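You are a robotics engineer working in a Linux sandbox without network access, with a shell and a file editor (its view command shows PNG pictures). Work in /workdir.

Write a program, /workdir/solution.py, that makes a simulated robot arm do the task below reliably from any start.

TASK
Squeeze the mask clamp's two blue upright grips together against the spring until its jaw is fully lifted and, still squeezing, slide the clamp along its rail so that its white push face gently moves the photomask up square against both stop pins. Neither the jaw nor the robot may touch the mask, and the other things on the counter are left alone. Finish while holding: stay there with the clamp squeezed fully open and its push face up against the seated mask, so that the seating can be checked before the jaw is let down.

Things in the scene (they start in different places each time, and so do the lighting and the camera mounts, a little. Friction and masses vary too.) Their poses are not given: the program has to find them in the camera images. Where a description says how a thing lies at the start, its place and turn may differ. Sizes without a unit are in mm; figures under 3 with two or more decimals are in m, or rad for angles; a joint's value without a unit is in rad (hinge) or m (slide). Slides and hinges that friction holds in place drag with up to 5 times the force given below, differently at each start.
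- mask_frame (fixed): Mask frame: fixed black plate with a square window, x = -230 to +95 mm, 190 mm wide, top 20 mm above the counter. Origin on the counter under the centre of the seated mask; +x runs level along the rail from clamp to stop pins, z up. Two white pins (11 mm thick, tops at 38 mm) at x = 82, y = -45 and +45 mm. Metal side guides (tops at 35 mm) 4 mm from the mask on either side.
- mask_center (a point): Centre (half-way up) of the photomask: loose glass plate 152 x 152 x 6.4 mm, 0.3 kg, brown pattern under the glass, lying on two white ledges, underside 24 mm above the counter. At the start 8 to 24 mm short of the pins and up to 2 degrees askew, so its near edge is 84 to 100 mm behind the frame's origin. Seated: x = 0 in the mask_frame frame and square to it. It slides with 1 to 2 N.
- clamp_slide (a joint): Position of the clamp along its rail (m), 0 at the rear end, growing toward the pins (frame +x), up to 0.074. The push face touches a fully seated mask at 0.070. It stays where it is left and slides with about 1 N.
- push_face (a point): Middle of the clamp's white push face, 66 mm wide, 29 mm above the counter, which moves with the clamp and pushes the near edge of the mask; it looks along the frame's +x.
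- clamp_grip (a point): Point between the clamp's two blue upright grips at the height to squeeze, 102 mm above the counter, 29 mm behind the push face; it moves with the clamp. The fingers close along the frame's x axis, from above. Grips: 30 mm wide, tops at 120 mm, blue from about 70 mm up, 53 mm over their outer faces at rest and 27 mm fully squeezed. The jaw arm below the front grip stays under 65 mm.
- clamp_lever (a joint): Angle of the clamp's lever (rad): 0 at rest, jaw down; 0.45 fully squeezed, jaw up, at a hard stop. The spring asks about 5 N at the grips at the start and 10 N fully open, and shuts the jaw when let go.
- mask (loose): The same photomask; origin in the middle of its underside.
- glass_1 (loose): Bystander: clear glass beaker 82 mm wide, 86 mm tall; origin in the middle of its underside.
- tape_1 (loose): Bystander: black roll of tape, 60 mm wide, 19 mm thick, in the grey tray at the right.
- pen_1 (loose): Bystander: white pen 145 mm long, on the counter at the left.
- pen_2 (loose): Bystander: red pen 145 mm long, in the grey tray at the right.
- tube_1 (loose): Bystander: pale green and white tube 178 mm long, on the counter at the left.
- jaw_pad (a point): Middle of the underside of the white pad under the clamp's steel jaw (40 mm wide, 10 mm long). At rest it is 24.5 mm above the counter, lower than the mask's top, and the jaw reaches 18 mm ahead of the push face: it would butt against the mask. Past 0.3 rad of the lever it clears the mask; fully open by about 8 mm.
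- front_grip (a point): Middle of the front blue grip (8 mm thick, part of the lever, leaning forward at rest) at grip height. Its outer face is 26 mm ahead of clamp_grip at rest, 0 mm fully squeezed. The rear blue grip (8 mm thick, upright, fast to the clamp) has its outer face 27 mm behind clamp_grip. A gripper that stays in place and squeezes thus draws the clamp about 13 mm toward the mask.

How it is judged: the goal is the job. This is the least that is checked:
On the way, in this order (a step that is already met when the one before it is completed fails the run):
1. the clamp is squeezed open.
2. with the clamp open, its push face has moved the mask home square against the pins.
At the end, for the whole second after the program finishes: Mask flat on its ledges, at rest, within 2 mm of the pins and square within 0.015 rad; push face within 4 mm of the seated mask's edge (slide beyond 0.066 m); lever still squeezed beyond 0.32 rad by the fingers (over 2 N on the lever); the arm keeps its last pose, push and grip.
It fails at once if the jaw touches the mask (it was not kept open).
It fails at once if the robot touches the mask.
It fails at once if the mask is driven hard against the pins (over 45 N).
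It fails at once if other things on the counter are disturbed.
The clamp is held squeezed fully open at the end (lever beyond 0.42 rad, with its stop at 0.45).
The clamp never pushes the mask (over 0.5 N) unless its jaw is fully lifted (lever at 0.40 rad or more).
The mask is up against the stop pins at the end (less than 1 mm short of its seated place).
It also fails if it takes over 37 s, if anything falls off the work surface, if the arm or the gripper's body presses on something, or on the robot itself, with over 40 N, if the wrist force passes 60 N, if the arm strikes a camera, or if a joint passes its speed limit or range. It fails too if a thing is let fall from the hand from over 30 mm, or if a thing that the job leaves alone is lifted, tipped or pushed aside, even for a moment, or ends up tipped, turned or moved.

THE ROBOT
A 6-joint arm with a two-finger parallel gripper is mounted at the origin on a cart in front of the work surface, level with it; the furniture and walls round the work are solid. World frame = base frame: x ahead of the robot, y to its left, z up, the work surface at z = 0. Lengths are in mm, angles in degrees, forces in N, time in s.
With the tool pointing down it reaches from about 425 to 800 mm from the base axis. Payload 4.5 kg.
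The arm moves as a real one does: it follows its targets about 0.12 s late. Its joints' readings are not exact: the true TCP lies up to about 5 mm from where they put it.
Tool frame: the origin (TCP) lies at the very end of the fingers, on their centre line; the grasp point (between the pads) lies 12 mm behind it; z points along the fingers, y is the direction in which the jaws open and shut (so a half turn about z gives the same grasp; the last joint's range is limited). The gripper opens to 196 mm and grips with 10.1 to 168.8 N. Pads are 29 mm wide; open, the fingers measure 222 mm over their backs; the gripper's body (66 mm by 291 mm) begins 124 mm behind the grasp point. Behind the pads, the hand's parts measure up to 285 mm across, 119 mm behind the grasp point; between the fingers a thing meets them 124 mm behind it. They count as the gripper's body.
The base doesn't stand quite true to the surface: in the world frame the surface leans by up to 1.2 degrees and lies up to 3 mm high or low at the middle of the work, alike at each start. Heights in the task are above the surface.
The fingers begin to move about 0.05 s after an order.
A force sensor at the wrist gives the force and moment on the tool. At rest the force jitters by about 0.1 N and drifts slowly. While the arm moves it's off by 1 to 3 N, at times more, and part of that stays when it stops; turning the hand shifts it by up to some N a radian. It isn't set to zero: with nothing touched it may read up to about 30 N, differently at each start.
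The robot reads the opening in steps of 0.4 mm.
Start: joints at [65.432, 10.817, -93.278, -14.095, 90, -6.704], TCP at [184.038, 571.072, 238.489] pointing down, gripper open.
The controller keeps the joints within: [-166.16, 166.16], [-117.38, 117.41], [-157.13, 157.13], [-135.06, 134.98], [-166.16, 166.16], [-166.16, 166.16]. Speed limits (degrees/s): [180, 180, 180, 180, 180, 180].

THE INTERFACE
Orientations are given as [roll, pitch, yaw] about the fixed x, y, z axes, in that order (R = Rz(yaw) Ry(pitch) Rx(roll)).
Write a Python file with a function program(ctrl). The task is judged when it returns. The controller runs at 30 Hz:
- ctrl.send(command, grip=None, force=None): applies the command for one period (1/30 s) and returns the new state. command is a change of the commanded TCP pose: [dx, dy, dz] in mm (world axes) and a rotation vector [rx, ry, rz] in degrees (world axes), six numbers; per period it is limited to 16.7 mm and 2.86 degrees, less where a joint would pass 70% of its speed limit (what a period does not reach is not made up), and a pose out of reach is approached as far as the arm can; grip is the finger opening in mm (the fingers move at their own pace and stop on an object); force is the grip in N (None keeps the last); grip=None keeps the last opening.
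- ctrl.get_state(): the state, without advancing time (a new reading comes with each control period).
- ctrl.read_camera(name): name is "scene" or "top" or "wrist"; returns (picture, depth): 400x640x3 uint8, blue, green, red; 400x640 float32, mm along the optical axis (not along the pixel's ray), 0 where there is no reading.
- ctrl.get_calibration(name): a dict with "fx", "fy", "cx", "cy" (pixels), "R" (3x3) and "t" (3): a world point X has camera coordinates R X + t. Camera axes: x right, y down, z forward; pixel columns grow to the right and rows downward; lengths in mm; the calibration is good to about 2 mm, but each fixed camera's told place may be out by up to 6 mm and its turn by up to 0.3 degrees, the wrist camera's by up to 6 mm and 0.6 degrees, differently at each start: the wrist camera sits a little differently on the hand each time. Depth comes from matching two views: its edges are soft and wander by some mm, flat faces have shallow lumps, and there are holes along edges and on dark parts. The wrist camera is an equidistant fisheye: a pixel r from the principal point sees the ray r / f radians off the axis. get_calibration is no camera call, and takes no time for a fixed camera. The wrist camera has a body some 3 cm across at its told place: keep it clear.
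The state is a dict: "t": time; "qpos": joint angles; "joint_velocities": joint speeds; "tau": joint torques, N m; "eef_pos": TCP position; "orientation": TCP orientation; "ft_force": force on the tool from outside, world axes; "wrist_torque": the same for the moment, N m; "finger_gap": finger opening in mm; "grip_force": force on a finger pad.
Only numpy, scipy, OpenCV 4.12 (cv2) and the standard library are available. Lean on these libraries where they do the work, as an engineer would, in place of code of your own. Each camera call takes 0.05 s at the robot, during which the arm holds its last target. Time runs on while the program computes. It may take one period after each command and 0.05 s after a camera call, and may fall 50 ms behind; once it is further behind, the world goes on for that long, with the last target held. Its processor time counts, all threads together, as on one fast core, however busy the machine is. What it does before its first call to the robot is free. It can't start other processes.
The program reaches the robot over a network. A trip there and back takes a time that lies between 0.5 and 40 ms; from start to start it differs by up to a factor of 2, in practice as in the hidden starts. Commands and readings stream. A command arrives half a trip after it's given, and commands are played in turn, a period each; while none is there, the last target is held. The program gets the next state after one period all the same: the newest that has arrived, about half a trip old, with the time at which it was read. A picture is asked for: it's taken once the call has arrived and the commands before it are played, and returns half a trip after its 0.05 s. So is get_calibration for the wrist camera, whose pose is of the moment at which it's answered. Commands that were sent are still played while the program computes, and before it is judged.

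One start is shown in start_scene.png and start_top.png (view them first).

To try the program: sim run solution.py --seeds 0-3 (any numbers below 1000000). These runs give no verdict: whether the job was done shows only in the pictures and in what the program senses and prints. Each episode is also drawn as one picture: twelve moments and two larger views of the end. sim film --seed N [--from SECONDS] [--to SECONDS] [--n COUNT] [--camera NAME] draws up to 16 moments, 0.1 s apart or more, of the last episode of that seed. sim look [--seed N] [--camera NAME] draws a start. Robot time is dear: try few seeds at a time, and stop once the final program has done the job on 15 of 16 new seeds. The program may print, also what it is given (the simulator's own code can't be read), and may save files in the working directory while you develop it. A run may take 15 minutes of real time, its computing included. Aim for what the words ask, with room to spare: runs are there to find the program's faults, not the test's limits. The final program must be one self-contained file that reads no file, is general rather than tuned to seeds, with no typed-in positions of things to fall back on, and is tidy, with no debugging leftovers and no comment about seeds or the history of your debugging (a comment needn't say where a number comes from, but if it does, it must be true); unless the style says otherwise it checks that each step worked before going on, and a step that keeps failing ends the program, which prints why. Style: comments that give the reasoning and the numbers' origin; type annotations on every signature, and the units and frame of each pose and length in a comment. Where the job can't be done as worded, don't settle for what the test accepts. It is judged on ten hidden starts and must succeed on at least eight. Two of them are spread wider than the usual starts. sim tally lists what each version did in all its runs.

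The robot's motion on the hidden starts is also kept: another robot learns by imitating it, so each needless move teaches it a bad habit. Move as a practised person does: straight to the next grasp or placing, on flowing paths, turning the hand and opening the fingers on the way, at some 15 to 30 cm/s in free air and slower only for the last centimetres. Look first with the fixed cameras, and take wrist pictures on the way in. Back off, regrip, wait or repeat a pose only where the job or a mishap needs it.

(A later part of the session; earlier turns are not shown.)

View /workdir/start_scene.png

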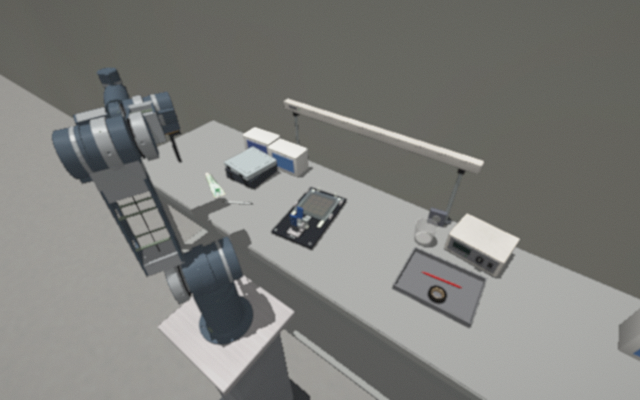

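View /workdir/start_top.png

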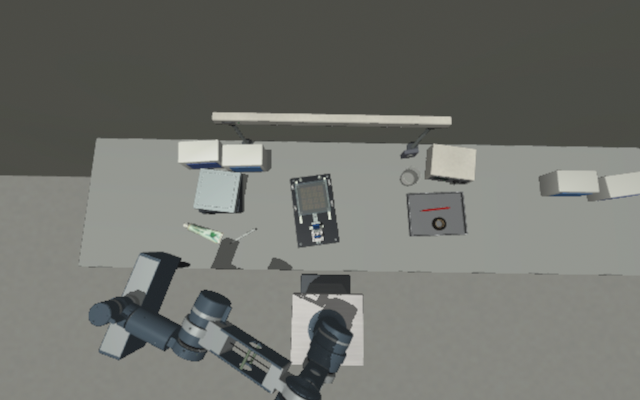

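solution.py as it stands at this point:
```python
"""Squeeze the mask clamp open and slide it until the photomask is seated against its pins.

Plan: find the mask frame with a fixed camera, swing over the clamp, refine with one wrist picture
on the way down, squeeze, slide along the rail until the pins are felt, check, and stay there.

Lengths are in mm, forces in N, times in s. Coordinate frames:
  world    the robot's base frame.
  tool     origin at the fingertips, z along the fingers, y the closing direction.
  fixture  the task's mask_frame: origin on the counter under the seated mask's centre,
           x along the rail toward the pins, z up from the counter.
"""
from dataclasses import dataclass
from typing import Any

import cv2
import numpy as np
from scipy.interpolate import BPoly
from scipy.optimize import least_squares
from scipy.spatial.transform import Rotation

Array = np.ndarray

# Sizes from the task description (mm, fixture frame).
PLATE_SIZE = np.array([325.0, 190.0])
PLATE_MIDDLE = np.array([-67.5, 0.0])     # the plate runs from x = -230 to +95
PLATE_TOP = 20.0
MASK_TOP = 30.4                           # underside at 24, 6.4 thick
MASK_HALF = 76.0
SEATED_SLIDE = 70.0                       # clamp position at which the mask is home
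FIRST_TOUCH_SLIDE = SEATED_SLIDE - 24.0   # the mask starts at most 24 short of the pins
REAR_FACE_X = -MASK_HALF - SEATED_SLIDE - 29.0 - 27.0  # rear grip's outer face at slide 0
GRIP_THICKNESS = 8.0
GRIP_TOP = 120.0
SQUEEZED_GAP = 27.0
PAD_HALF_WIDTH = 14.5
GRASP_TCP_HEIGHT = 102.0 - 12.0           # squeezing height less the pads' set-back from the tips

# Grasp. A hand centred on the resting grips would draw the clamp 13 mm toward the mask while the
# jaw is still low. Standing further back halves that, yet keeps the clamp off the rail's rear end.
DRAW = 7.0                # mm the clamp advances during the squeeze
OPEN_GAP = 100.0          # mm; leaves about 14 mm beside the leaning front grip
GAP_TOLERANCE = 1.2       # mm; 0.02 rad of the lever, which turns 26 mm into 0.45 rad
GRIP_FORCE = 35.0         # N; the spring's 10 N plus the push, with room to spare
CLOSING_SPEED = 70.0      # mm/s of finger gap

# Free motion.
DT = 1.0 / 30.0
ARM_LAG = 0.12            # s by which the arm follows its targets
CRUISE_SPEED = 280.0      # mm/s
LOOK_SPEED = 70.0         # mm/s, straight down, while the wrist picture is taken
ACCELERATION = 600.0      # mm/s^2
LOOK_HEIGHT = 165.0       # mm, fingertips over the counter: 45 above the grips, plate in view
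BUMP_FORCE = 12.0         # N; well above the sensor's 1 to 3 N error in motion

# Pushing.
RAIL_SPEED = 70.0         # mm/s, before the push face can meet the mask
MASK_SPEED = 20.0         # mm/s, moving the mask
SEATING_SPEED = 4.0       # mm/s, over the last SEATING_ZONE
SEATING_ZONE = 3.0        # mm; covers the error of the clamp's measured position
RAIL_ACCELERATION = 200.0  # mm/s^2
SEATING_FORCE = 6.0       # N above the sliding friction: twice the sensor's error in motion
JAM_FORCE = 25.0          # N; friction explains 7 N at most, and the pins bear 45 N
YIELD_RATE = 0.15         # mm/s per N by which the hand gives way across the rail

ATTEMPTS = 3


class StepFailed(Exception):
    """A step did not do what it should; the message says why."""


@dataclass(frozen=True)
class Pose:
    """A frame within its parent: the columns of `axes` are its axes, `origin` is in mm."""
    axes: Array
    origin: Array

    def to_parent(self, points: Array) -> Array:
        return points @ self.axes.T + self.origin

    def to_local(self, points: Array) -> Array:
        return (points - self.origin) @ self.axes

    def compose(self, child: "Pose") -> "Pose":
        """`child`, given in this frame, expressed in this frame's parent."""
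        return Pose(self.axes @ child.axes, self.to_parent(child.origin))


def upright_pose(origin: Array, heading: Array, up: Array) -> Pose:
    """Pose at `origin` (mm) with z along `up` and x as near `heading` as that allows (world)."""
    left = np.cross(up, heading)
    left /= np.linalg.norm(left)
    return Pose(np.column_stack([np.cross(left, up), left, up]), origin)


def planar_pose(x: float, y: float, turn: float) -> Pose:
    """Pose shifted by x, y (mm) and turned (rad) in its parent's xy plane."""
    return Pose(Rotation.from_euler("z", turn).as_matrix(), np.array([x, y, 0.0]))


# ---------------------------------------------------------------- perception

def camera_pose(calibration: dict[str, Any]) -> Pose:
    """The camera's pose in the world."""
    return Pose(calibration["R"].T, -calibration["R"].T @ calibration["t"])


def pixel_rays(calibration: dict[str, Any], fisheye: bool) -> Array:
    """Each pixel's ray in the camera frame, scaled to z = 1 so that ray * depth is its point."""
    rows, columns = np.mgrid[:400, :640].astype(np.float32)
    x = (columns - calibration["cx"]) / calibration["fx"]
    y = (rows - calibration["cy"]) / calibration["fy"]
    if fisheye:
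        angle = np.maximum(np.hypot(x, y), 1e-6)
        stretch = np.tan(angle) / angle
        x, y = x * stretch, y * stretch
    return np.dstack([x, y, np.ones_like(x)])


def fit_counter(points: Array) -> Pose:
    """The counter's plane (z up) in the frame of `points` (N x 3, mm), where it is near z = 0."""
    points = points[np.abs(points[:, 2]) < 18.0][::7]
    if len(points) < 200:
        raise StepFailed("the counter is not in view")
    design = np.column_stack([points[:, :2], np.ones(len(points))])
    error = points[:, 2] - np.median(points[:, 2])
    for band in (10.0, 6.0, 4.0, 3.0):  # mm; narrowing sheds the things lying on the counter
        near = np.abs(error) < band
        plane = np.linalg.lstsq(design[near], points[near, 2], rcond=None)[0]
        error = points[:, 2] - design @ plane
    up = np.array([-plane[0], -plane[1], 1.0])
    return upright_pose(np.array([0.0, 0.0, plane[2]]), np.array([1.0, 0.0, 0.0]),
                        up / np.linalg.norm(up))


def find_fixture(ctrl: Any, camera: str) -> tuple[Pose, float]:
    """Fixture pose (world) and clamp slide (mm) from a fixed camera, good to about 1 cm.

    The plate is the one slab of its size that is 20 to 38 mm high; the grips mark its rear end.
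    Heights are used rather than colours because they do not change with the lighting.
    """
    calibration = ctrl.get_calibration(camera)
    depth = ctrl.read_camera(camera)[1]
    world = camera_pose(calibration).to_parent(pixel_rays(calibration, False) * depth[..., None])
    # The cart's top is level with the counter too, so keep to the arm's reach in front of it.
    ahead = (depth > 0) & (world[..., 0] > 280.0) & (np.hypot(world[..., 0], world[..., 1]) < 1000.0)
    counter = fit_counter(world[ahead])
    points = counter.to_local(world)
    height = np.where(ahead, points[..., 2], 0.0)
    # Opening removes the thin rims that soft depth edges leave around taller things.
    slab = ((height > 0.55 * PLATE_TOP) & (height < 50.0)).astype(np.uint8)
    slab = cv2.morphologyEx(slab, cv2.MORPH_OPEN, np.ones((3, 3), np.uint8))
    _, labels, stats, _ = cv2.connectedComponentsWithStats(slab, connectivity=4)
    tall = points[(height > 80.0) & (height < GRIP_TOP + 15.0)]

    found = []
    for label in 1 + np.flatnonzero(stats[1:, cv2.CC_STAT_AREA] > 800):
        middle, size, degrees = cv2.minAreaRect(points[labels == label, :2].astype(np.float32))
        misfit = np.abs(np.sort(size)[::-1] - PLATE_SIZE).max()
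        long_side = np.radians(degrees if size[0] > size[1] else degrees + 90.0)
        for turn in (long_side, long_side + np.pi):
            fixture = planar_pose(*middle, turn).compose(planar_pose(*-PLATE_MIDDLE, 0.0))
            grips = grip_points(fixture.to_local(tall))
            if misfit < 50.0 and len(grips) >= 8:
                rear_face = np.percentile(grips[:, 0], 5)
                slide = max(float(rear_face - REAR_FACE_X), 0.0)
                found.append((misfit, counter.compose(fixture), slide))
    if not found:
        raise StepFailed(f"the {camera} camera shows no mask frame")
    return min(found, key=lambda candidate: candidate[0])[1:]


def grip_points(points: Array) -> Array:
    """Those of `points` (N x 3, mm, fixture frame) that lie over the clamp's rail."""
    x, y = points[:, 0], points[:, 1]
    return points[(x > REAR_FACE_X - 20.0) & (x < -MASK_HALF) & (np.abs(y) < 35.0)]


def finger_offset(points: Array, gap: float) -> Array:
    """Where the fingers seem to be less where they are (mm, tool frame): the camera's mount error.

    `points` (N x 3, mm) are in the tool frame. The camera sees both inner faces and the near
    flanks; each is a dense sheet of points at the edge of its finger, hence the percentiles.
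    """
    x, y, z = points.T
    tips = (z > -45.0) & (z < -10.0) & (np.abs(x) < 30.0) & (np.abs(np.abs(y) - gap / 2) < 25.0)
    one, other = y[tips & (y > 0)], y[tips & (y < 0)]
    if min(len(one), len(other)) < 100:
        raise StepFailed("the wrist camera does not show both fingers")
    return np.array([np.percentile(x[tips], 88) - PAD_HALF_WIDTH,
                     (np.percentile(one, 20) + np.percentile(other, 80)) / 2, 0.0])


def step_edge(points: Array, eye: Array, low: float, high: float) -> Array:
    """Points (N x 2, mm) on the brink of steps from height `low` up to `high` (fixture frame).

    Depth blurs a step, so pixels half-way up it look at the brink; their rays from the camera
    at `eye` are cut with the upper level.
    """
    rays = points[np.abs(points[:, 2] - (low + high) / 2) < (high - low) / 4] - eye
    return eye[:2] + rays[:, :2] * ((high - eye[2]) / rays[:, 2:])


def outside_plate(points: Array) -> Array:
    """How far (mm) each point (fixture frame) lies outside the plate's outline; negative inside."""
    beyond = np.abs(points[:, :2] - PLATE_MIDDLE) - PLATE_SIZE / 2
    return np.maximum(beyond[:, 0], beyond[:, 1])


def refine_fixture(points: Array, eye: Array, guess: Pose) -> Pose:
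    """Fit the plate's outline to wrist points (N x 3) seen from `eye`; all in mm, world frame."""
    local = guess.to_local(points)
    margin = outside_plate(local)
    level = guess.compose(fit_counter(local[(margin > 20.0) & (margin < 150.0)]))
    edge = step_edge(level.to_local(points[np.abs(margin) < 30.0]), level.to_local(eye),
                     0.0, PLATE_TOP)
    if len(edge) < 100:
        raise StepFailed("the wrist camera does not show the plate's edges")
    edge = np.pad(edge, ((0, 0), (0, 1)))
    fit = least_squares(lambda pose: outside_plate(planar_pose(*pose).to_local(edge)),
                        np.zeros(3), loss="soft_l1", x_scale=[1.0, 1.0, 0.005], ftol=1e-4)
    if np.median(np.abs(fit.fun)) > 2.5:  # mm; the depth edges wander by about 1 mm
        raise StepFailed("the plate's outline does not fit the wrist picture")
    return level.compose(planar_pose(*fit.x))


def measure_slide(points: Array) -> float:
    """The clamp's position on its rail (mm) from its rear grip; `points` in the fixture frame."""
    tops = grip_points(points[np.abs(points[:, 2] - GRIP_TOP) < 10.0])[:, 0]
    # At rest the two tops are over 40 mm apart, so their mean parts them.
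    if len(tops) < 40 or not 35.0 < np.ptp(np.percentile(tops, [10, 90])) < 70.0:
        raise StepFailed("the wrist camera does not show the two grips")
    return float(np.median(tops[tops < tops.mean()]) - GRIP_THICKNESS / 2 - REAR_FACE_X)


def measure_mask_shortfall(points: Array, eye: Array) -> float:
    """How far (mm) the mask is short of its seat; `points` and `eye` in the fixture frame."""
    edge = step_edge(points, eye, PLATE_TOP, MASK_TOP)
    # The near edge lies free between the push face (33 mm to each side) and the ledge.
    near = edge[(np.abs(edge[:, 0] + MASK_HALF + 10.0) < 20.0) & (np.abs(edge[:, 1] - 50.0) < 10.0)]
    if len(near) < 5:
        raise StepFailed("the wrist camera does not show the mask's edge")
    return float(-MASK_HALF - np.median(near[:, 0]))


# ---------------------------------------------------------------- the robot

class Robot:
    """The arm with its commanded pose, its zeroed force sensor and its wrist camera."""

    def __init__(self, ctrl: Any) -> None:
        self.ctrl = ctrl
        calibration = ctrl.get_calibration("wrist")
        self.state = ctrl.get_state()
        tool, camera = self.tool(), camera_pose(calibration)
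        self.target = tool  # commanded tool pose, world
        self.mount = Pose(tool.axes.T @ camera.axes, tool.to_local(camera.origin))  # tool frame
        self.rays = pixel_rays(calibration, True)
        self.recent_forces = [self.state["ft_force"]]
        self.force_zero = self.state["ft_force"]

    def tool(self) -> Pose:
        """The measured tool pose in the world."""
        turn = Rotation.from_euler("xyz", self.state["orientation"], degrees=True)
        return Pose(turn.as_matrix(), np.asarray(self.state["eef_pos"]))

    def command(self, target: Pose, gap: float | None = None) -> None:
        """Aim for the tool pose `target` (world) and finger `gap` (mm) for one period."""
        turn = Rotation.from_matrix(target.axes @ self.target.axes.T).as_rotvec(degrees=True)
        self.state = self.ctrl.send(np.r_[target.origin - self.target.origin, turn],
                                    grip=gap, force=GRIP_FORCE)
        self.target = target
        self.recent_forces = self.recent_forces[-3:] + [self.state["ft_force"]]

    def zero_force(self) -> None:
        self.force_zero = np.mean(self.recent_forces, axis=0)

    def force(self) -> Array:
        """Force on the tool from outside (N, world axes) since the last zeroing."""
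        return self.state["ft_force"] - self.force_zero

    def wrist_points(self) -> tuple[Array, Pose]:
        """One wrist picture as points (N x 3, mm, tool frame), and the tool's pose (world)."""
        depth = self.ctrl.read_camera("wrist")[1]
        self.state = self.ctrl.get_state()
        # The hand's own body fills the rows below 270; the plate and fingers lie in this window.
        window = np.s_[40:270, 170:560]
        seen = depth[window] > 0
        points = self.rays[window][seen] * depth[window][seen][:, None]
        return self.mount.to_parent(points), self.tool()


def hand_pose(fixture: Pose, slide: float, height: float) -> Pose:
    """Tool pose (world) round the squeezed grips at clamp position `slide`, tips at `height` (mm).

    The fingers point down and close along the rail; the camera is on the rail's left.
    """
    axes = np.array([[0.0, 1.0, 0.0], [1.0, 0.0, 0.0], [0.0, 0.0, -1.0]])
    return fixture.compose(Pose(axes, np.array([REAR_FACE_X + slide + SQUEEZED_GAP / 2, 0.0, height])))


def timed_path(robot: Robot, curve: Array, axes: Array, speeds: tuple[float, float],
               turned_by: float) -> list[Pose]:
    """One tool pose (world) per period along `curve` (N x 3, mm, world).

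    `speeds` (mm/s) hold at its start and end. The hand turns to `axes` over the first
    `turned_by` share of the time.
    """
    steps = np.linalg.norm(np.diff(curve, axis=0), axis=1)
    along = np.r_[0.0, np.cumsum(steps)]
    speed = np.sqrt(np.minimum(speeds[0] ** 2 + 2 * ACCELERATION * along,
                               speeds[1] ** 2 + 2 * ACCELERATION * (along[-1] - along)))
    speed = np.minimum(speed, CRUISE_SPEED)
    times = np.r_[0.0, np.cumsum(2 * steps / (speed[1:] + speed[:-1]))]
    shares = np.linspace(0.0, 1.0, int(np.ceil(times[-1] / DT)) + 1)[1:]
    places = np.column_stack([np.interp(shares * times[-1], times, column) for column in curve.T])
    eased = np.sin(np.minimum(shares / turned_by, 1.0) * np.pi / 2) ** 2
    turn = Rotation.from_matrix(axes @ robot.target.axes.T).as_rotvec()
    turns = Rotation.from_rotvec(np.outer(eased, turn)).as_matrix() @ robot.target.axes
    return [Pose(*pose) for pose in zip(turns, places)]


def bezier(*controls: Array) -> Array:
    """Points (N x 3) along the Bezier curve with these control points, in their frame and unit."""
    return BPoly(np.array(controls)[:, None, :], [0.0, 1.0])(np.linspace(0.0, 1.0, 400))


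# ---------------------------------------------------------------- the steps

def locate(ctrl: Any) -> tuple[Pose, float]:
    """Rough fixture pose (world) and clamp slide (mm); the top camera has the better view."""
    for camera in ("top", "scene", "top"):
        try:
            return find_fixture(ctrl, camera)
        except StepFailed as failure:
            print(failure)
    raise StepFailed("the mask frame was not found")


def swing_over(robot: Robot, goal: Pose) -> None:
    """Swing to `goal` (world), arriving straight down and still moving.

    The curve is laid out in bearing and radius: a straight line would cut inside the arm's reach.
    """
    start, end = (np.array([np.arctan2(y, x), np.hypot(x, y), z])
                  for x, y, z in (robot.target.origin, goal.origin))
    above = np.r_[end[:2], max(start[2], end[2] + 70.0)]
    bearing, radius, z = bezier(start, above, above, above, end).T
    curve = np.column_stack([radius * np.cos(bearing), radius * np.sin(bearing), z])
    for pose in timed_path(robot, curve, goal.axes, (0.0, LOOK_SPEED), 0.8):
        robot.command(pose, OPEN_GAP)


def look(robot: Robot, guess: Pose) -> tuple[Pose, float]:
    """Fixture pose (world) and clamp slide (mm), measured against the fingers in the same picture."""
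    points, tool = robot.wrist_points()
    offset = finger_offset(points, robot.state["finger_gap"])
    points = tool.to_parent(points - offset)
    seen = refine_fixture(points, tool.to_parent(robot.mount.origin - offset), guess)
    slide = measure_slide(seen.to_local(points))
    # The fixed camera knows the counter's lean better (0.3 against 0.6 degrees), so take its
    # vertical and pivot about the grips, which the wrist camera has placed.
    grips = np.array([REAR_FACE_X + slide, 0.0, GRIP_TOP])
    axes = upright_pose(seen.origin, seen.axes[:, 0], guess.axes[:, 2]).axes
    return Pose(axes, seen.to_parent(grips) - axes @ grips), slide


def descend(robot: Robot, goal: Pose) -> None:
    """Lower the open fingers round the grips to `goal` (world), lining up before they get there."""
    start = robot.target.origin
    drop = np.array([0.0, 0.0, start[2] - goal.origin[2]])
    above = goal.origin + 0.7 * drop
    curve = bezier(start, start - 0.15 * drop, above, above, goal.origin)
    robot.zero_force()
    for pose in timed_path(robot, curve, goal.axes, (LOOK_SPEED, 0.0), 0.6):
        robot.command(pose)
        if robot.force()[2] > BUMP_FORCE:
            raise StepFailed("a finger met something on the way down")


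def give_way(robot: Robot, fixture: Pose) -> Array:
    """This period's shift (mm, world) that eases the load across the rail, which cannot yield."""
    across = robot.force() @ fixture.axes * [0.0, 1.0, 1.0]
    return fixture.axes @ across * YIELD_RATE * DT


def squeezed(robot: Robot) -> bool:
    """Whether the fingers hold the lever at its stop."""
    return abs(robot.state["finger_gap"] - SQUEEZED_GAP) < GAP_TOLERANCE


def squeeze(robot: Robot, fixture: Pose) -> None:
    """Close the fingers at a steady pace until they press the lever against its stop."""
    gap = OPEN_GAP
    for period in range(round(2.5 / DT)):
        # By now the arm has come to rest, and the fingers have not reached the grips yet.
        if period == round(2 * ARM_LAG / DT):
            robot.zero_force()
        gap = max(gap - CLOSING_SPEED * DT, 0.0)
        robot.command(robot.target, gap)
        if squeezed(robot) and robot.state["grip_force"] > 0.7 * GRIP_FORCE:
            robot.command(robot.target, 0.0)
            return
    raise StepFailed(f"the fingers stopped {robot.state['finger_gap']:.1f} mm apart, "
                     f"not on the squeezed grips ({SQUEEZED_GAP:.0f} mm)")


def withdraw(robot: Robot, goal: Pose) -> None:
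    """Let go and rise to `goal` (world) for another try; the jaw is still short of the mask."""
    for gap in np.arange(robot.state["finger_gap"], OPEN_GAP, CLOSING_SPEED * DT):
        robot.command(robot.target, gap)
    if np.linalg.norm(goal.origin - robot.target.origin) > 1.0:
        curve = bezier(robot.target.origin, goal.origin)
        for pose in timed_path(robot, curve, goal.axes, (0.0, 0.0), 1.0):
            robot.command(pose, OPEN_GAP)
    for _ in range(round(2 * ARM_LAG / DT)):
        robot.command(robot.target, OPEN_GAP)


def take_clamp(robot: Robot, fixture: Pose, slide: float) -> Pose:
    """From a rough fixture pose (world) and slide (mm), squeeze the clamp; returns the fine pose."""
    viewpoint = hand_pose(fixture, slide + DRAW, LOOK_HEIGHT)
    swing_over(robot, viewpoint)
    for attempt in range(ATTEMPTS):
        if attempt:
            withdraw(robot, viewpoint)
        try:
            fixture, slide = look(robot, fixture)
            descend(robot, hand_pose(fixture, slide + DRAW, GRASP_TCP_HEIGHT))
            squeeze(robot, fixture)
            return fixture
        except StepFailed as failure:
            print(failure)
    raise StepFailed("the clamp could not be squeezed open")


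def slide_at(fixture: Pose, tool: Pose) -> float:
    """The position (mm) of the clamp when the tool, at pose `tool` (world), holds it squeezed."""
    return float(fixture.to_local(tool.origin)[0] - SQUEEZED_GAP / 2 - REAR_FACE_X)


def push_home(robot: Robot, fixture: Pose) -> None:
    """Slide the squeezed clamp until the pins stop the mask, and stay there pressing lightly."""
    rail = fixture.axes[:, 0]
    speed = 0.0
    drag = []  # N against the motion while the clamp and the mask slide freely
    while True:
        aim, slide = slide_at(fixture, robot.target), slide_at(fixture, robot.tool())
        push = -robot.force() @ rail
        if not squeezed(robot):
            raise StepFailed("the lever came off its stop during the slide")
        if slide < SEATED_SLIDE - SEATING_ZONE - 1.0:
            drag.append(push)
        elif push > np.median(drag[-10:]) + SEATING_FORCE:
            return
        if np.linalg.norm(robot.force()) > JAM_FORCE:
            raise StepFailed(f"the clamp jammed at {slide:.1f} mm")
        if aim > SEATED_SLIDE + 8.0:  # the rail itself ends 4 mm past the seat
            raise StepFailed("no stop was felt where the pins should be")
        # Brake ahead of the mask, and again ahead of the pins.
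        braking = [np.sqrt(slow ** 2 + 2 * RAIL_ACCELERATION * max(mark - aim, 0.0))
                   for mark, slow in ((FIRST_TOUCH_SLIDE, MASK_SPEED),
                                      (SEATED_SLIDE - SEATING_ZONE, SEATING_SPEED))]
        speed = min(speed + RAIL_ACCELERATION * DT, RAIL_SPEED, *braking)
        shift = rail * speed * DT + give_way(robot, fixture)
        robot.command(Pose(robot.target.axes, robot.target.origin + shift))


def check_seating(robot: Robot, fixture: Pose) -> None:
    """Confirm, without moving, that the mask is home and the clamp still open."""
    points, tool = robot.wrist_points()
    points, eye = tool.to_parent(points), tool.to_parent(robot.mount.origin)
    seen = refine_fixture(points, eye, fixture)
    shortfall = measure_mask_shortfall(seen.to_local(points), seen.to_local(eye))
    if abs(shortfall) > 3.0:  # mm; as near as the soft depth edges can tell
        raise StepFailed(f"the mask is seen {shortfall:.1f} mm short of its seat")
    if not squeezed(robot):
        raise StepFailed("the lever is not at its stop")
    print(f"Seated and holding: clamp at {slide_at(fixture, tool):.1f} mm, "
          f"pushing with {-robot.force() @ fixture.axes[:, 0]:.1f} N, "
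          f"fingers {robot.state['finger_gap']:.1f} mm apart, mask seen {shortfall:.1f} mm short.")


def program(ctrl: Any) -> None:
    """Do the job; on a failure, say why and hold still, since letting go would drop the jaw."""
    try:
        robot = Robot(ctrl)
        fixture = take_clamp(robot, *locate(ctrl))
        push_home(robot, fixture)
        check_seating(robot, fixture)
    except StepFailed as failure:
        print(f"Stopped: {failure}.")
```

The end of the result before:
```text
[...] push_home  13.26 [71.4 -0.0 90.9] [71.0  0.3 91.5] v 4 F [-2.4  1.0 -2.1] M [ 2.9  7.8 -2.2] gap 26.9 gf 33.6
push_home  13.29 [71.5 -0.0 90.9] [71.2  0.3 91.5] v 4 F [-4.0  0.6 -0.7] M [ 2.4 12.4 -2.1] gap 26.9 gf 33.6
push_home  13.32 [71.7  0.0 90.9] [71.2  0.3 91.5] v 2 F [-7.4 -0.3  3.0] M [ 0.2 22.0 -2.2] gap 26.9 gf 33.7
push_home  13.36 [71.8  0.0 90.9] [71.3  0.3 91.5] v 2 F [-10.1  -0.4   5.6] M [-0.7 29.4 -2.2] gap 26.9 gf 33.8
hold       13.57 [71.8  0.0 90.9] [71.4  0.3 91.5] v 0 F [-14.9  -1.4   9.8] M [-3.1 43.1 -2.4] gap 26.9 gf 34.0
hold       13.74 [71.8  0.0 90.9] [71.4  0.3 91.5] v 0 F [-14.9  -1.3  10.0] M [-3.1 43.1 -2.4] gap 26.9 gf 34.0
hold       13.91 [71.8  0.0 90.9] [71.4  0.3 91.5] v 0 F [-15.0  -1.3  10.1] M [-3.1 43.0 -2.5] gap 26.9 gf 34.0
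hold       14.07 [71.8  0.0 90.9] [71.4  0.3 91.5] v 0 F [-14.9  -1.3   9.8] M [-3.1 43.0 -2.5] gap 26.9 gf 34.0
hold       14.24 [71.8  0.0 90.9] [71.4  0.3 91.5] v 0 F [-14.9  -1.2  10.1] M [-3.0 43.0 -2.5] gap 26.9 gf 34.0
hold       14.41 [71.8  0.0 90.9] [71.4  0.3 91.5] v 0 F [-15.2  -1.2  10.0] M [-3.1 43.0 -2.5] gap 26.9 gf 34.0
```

```bash
cd /workdir; cat > dev/v4.py <<'E'
import sys,pickle,numpy as np,cv2,glob
sys.path.insert(0,'.')
import solution as S
D=pickle.load(open(sys.argv[1],'rb'));A,o=D['fix'];F=S.Pose(A,o)
for ph,c,g,s in D['log']:
    if 3.0<s['t']<3.35:print(ph,round(s['t'],4),s['eef_pos'].round(1))
for p in D['pics']:
    if p[0]=='pic':print(p[1],'before',round(p[4]['t'],4),p[4]['eef_pos'].round(1),'after',round(p[3]['t'],4),p[3]['eef_pos'].round(1))
    else: print('cal',p[1],p[3]['t'])
W=[p for p in D['pics'] if p[0]=='pic' and p[1]=='wrist']
cv2.imwrite('dev/a.png',np.vstack([cv2.resize(w[2][0][90:275,200:520],None,fx=4,fy=4,interpolation=cv2.INTER_CUBIC) for w in (W[0],W[-1])]))
E
python3 dev/v4.py $(ls -t dev/r_*.pkl|head -1)
```

View /workdir/dev/a.png

View /workdir/pics/film_8_0.png

```text
swing_over 3.0167 [474.6 -26.9 214.8]
swing_over 3.05 [474.  -28.9 208.2]
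swing_over 3.0833 [473.4 -30.1 201.7]
swing_over 3.1167 [473.  -30.8 195.7]
swing_over 3.15 [472.8 -31.2 190.2]
swing_over 3.1833 [472.6 -31.4 185.3]
descend 3.275 [472.2 -31.6 175.8]
descend 3.3083 [472.2 -31.6 173.9]
descend 3.3417 [472.5 -31.6 172.1]
cal wrist 0.0
cal top 0.0
top before 0.0 [183.9 570.7 237.9] after 0.05 [183.9 570.7 238. ]
wrist before 3.1833 [472.6 -31.4 185.3] after 3.2417 [472.3 -31.6 178.4]
wrist before 8.4417 [472.2 -30.8 170.6] after 8.4917 [472.2 -30.8 170.7]
wrist before 13.3583 [521.  -47.4  92.1] after 13.4083 [521.1 -47.5  92.1]
wrist before 14.4083 [521.1 -47.5  92.1] after 14.4583 [521.1 -47.5  92.1]
cal wrist 14.4583
```

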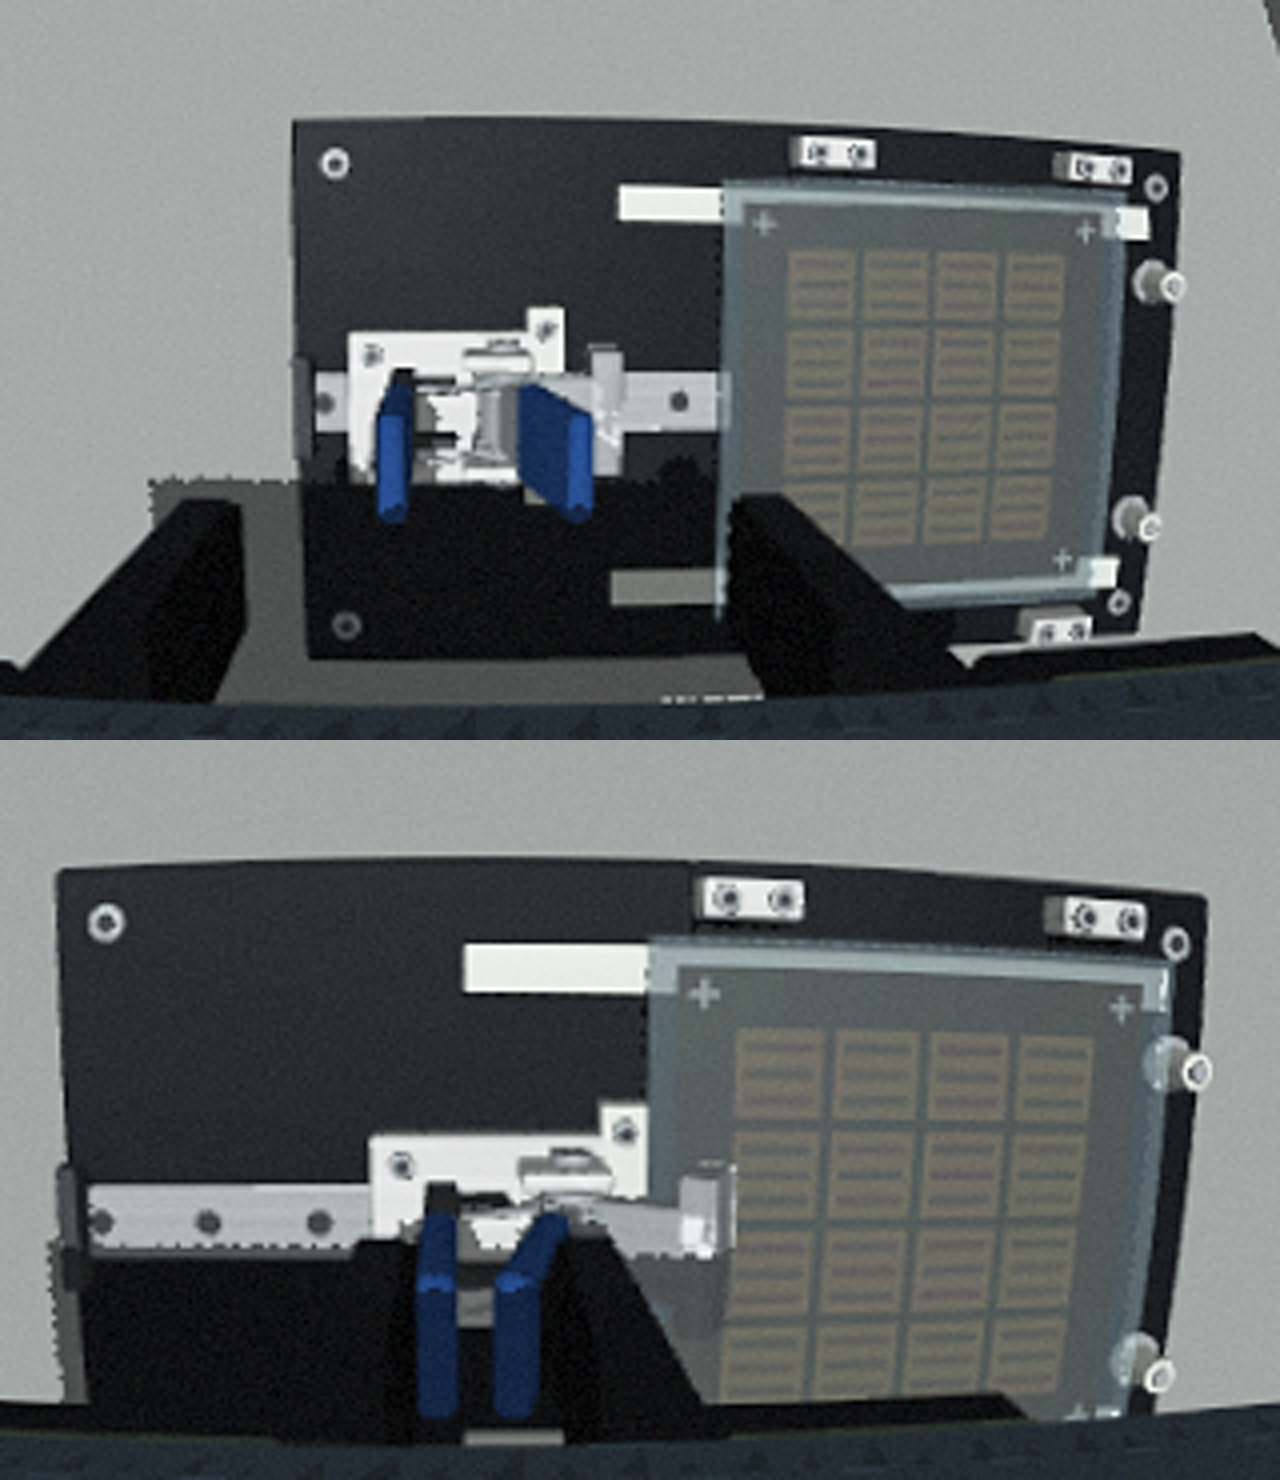

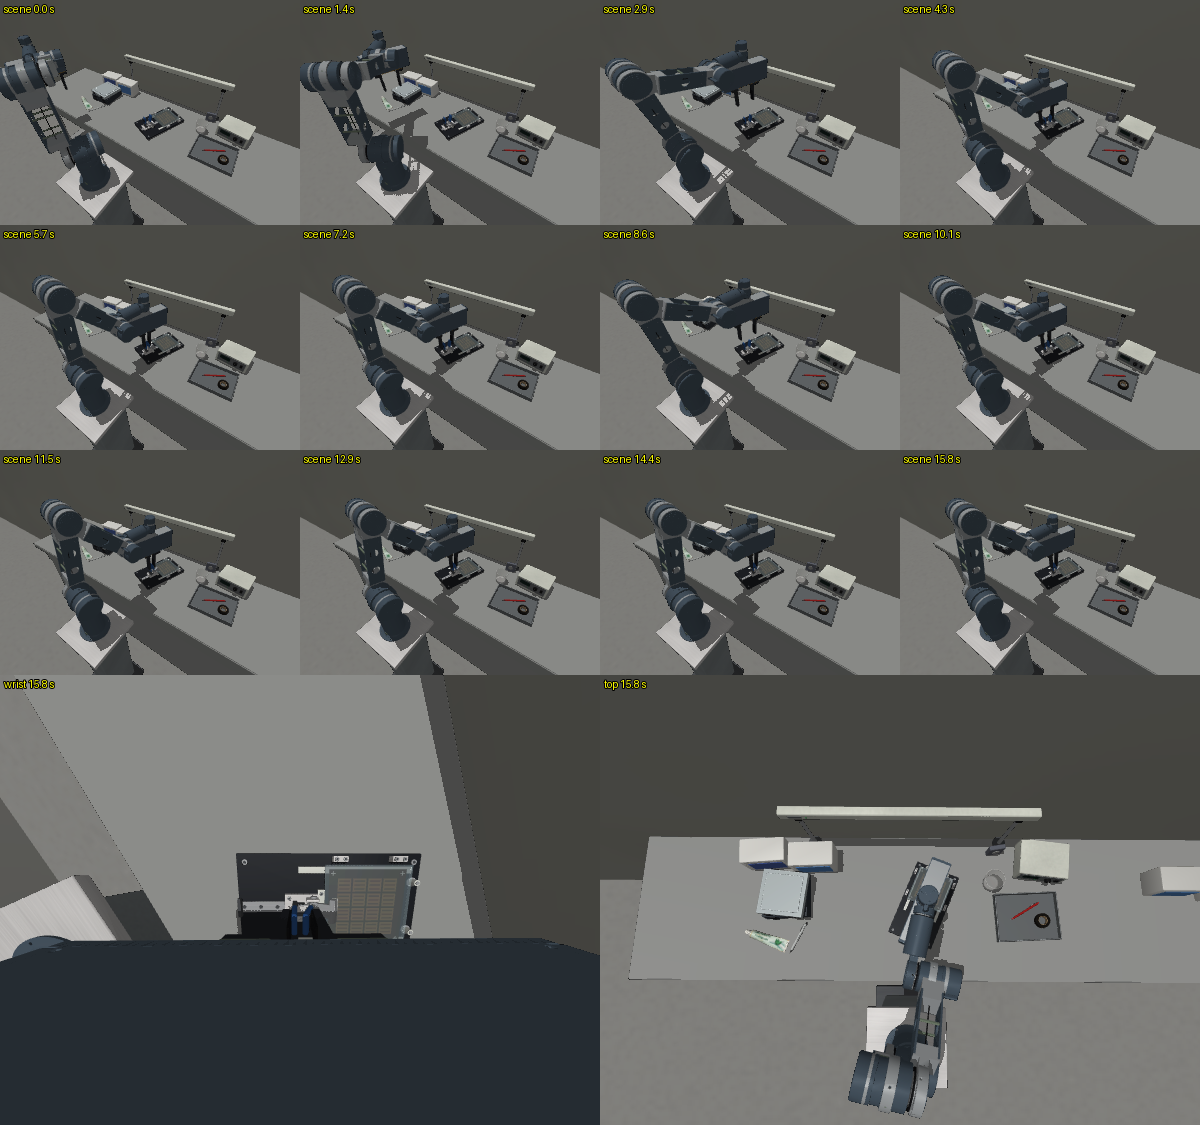

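```bash
cd /workdir; python3 - <<'E'
s=open('solution.py').read()
def rep(a,b):
    global s
    assert s.count(a)==1,a
    s=s.replace(a,b)
def between(a,b,new):
    global s
    i=s.index(a);j=s.index(b,i) if b else len(s);s=s[:i]+new+s[j:]
rep('from dataclasses','from collections import deque\nfrom dataclasses')
between('GAP_TOLERANCE =','CLOSING_SPEED','''GAP_TOLERANCE = 2.0       # mm; the squeezed front grip slants, 0.2 mm of gap per mm of grasp height
GAP_CREEP = 1.0           # mm; 0.02 rad of the lever, which turns 26 mm into 0.45 rad
GRIP_FORCE = 40.0         # N; the spring's 10 N plus the push, with room to spare
''')
rep('''CRUISE_SPEED = 280.0      # mm/s
''','''PICTURE_TIME = 0.05       # s from the taking of a picture to the end of the call
CRUISE_SPEED = 280.0      # mm/s
DESCENT_SPEED = 160.0     # mm/s
''')
between('# Pushing.','ATTEMPTS =','''# Pushing. The speed (mm/s) at each clamp position (mm): brisk up to where the mask may be, gentle
# with it, creeping from 2 mm before the seat, which is about the error of the measured position.
PUSH_SLIDES = (FIRST_TOUCH_SLIDE - 10.0, FIRST_TOUCH_SLIDE, SEATED_SLIDE - 8.0, SEATED_SLIDE - 2.0)
PUSH_SPEEDS = (70.0, 25.0, 20.0, 4.0)
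PUSH_ACCELERATION = 250.0  # mm/s^2
SEATING_FORCE = 5.0       # N above the drag; meeting the mask adds only 1 to 2 N
JAM_FORCE = 25.0          # N; friction explains 7 N at most, and the pins bear 45 N
YIELD_RATE = 0.15         # mm/s per N by which the hand gives way across the rail
SEAT_TOLERANCE = 3.0      # mm; as near as the soft depth edges can tell

''')
between('        depth = self.ctrl.read_camera("wrist")','        # The hand\'s own','''        before, start = self.tool(), self.state["t"]
        depth = self.ctrl.read_camera("wrist")[1]
        self.state = self.ctrl.get_state()
        after, end = self.tool(), self.state["t"]
        # The arm may be moving: place it where it was when the picture was taken.
        age = PICTURE_TIME / max(end - start, PICTURE_TIME)
        tool = Pose(after.axes, after.origin + age * (before.origin - after.origin))
''')
rep('return self.mount.to_parent(points), self.tool()','return self.mount.to_parent(points), tool')
rep('speeds: tuple[float, float],','speeds: tuple[float, float, float],')
rep('''`speeds` (mm/s) hold at its start and end. The hand turns to `axes` over the first
    `turned_by` share of the time.''','''`speeds` (mm/s) are the first, the highest and the last. The hand turns to `axes` over the
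    first `turned_by` share of the time.''')
rep('speeds[1] ** 2 + 2','speeds[2] ** 2 + 2')
rep('np.minimum(speed, CRUISE_SPEED)','np.minimum(speed, speeds[1])')
rep('(0.0, LOOK_SPEED)','(0.0, CRUISE_SPEED, LOOK_SPEED)')
rep('(LOOK_SPEED, 0.0)','(LOOK_SPEED, DESCENT_SPEED, 0.0)')
rep('(0.0, 0.0), 1.0','(0.0, DESCENT_SPEED, 0.0), 1.0')
rep('bezier(start, above, above, above, end)','bezier(start, above, above, end)')
between('def squeezed(','def squeeze(','''def squeezed(robot: Robot) -> bool:
    """Whether the lever is at its stop: the gap is right, and the force is beyond the spring's."""
    return (abs(robot.state["finger_gap"] - SQUEEZED_GAP) < GAP_TOLERANCE
            and robot.state["grip_force"] > 0.7 * GRIP_FORCE)


''')
rep('''        if squeezed(robot) and robot.state["grip_force"] > 0.7 * GRIP_FORCE:
''','''        if squeezed(robot):
''')
between('def push_home','def program','''def push_to_stop(robot: Robot, fixture: Pose) -> None:
    """Slide the squeezed clamp until something firm stops it, and stay there pressing lightly."""
    rail = fixture.axes[:, 0]
    widest_gap = robot.state["finger_gap"] + GAP_CREEP
    # The drag differs at each start and the sensor drifts, so compare with the last half second.
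    drag = deque([-robot.force() @ rail], maxlen=round(0.5 / DT))
    speed = 0.0
    while True:
        aim, push = slide_at(fixture, robot.target), -robot.force() @ rail
        if aim > FIRST_TOUCH_SLIDE and push > np.median(drag) + SEATING_FORCE:
            break
        if robot.state["finger_gap"] > widest_gap:
            raise StepFailed("the lever came off its stop during the slide")
        if np.linalg.norm(robot.force()) > JAM_FORCE:
            raise StepFailed(f"the clamp jammed at {aim:.1f} mm")
        if aim > SEATED_SLIDE + 8.0:  # the rail itself ends 4 mm past the seat
            raise StepFailed("no stop was felt where the pins should be")
        drag.append(push)
        speed = min(speed + PUSH_ACCELERATION * DT, np.interp(aim, PUSH_SLIDES, PUSH_SPEEDS))
        robot.shift(rail * speed * DT + give_way(robot, fixture))
    # The target leads the arm; taking half the lead back keeps the push from building up further.
    robot.shift(-rail * speed * ARM_LAG / 2)


def see_shortfall(robot: Robot, fixture: Pose) -> float:
    """How far (mm) a new wrist picture shows the mask to be short of its seat."""
    points, tool = robot.wrist_points()
    points, eye = tool.to_parent(points), tool.to_parent(robot.mount.origin)
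    # Plate and mask come from the same picture, so the camera's mount error cancels.
    seen = refine_fixture(points, eye, fixture)
    return measure_mask_shortfall(seen.to_local(points), seen.to_local(eye))


def seat_mask(robot: Robot, fixture: Pose) -> None:
    """Push the mask home along `fixture` (world); the stop must be both felt and seen."""
    for _ in range(ATTEMPTS):
        push_to_stop(robot, fixture)
        shortfall = see_shortfall(robot, fixture)
        if not squeezed(robot):
            raise StepFailed("the lever is not at its stop")
        if shortfall < SEAT_TOLERANCE:
            print(f"Seated and holding: clamp at {slide_at(fixture, robot.tool()):.1f} mm, "
                  f"pushing with {-robot.force() @ fixture.axes[:, 0]:.1f} N, fingers "
                  f"{robot.state['finger_gap']:.1f} mm apart, mask seen {shortfall:.1f} mm short.")
            return
        print(f"the mask has stopped {shortfall:.1f} mm short of its seat")
    raise StepFailed("the mask does not go home")


''')
rep('''        push_home(robot, fixture)
        check_seating(robot, fixture)
''','''        seat_mask(robot, fixture)
''')
rep('''    def zero_force''','''    def shift(self, step: Array) -> None:
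        """Move the target by `step` (mm, world) in one period."""
        self.command(Pose(self.target.axes, self.target.origin + step))

    def zero_force''')
open('solution.py','w').write(s)
t=open('dev/rec_tail.py').read().replace('push_home','push_to_stop').replace('check_seating','see_shortfall')
open('dev/rec_tail.py','w').write(t)
E
cat > dev/sum.py <<'E'
import sys,pickle,numpy as np,cv2
sys.path.insert(0,'.')
import solution as S
from scipy.spatial.transform import Rotation as Ro
np.set_printoptions(suppress=True,precision=1,linewidth=170,floatmode='fixed');ims=[]
for f in sys.argv[1:]:
    D=pickle.load(open(f,'rb'));A,o=D['fix'];L=D['log']
    g=lambda ph:[s for p,c,_,s in L if p==ph]
    F=lambda ph:np.array([(s['ft_force']-D['zero'])@A for s in g(ph)])
    X=lambda ph:np.array([(s['eef_pos']-o)@A+[188.5,0,0] for s in g(ph)])
    P=F('push_to_stop');x=X('push_to_stop')[:,0];px=-P[:,0]
    exc=max(px[i]-np.median(px[max(0,i-15):i]) for i in range(1,len(px)) if 40<x[i]<x[-1]-.7)
    # lever: spacing of the grip tops in the last picture
    (im,dep)=[p for p in D['pics'] if p[0]=='pic'][-1][2];c=D['pics'][-1][2]
    W=S.Pose(A,o).to_local(S.camera_pose(c).to_parent(S.pixel_rays(c,True)*dep[...,None]))
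    hsv=cv2.cvtColor(im,cv2.COLOR_BGR2HSV);b=(hsv[...,0]>100)&(hsv[...,0]<125)&(hsv[...,1]>140)&(hsv[...,2]>30)
    cols=np.flatnonzero(b[236:250,290:350].mean(0)>.5);k=np.argmax(np.diff(cols)) if len(cols)>2 else 0
    sep=(cols[k+1:].mean()-cols[:k+1].mean())*(247+X('hold')[-1,2]-118)/310/np.cos(np.radians(20)) if len(cols)>2 else 0
    print(f[-13:],'t %.1f'%g('hold')[0]['t'],'sqz',np.abs(F('squeeze')[8:]).max(0),'slide',np.abs(P[x<x[-1]-.7]).max(0),'excess %.1f'%exc,'end',X('hold')[-1],'F',F('hold')[-1],'pk %.1f'%-F('hold')[:,0].min(),'gap',g('hold')[-1]['finger_gap'],'gfmin %.0f'%min(s['grip_force'] for s in g('push_to_stop')+g('hold')),'sep %.1f'%sep)
    ims.append(cv2.resize(im[110:270,270:520],None,fx=1.9,fy=1.9,interpolation=cv2.INTER_CUBIC))
while len(ims)%4:ims.append(ims[0]*0)
cv2.imwrite('dev/a.png',np.vstack([np.hstack(ims[i:i+4]) for i in range(0,len(ims),4)]))
E
cat solution.py dev/rec_tail.py > dev/rec.py; sim run dev/rec.py --seeds 0-3 | tee dev/out.txt; python3 dev/sum.py $(grep -o '/workdir/dev/r_.*pkl' dev/out.txt)
```

View /workdir/dev/a.png

```text
seed 0: ran (10.54 s)
  peaks (forces smoothed over 0.04 s; joint_speed as a share of its limit): {'wrist_N': 12.5, 'joint_speed': 0.21}
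  printed:
    look [628.3 -92.3  -0.9] yaw -21.7 slide 6.2 coarse err [-5.6  3.5 -6.1]
    Seated and holding: clamp at 72.0 mm, pushing with 10.3 N, fingers 26.9 mm apart, mask seen 0.5 mm short.
    /workdir/dev/r_214013903.pkl
seed 1: ran (9.97 s)
  peaks (forces smoothed over 0.04 s; joint_speed as a share of its limit): {'wrist_N': 12.09, 'joint_speed': 0.3}
  printed:
    look [696.8 137.2  -1.4] yaw 20.9 slide 7.3 coarse err [0.8 0.2 2.2]
    Seated and holding: clamp at 71.5 mm, pushing with 11.9 N, fingers 26.9 mm apart, mask seen -0.1 mm short.
    /workdir/dev/r_214013660.pkl
seed 2: ran (9.81 s)
  peaks (forces smoothed over 0.04 s; joint_speed as a share of its limit): {'wrist_N': 11.8, 'joint_speed': 0.21}
  printed:
    look [615.5  49.   -2.9] yaw -18.8 slide 3.9 coarse err [-7.5  0.6  2.6]
    Seated and holding: clamp at 71.3 mm, pushing with 9.6 N, fingers 27.3 mm apart, mask seen -0.2 mm short.
    /workdir/dev/r_214013729.pkl
seed 3: ran (10.37 s)
  peaks (forces smoothed over 0.04 s; joint_speed as a share of its limit): {'wrist_N': 14.62, 'joint_speed': 0.23}
  printed:
    look [623.5 -66.1  -0.8] yaw 3.8 slide 7.4 coarse err [ 0.2 13.9 -0.6]
    Seated and holding: clamp at 70.9 mm, pushing with 12.9 N, fingers 27.3 mm apart, mask seen 0.6 mm short.
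    /workdir/dev/r_214014836.pkl
seed 0 drawn, picture: /workdir/pics/film_12_0.png
seed 1 drawn, picture: /workdir/pics/film_12_1.png
seed 2 drawn, picture: /workdir/pics/film_12_2.png
seed 3 drawn, picture: /workdir/pics/film_12_3.png
4 run
214013903.pkl t 8.2 sqz [ 6.3  2.8 10.0] slide [ 3.1  4.2 10.8] excess 0.9 end [72.0  0.2 91.3] F [-10.4  -0.8   6.9] pk 10.5 gap 26.925 gfmin 38 sep 15.1
214013660.pkl t 7.7 sqz [ 5.8  1.9 10.6] slide [ 5.4  4.3 10.9] excess 1.7 end [71.5 -0.0 90.9] F [-11.9  -0.9   4.1] pk 12.0 gap 26.925 gfmin 38 sep 14.7
214013729.pkl t 7.5 sqz [ 6.5  2.8 10.3] slide [ 2.8  5.2 11.6] excess 0.7 end [71.3  0.8 91.3] F [-9.6 -0.9  7.0] pk 9.8 gap 27.284 gfmin 38 sep 14.7
214014836.pkl t 8.1 sqz [4.4 1.0 5.7] slide [4.0 1.9 9.5] excess 1.0 end [70.9  0.2 91.0] F [-12.7   1.5   7.6] pk 13.0 gap 27.284 gfmin 38 sep 15.1
```

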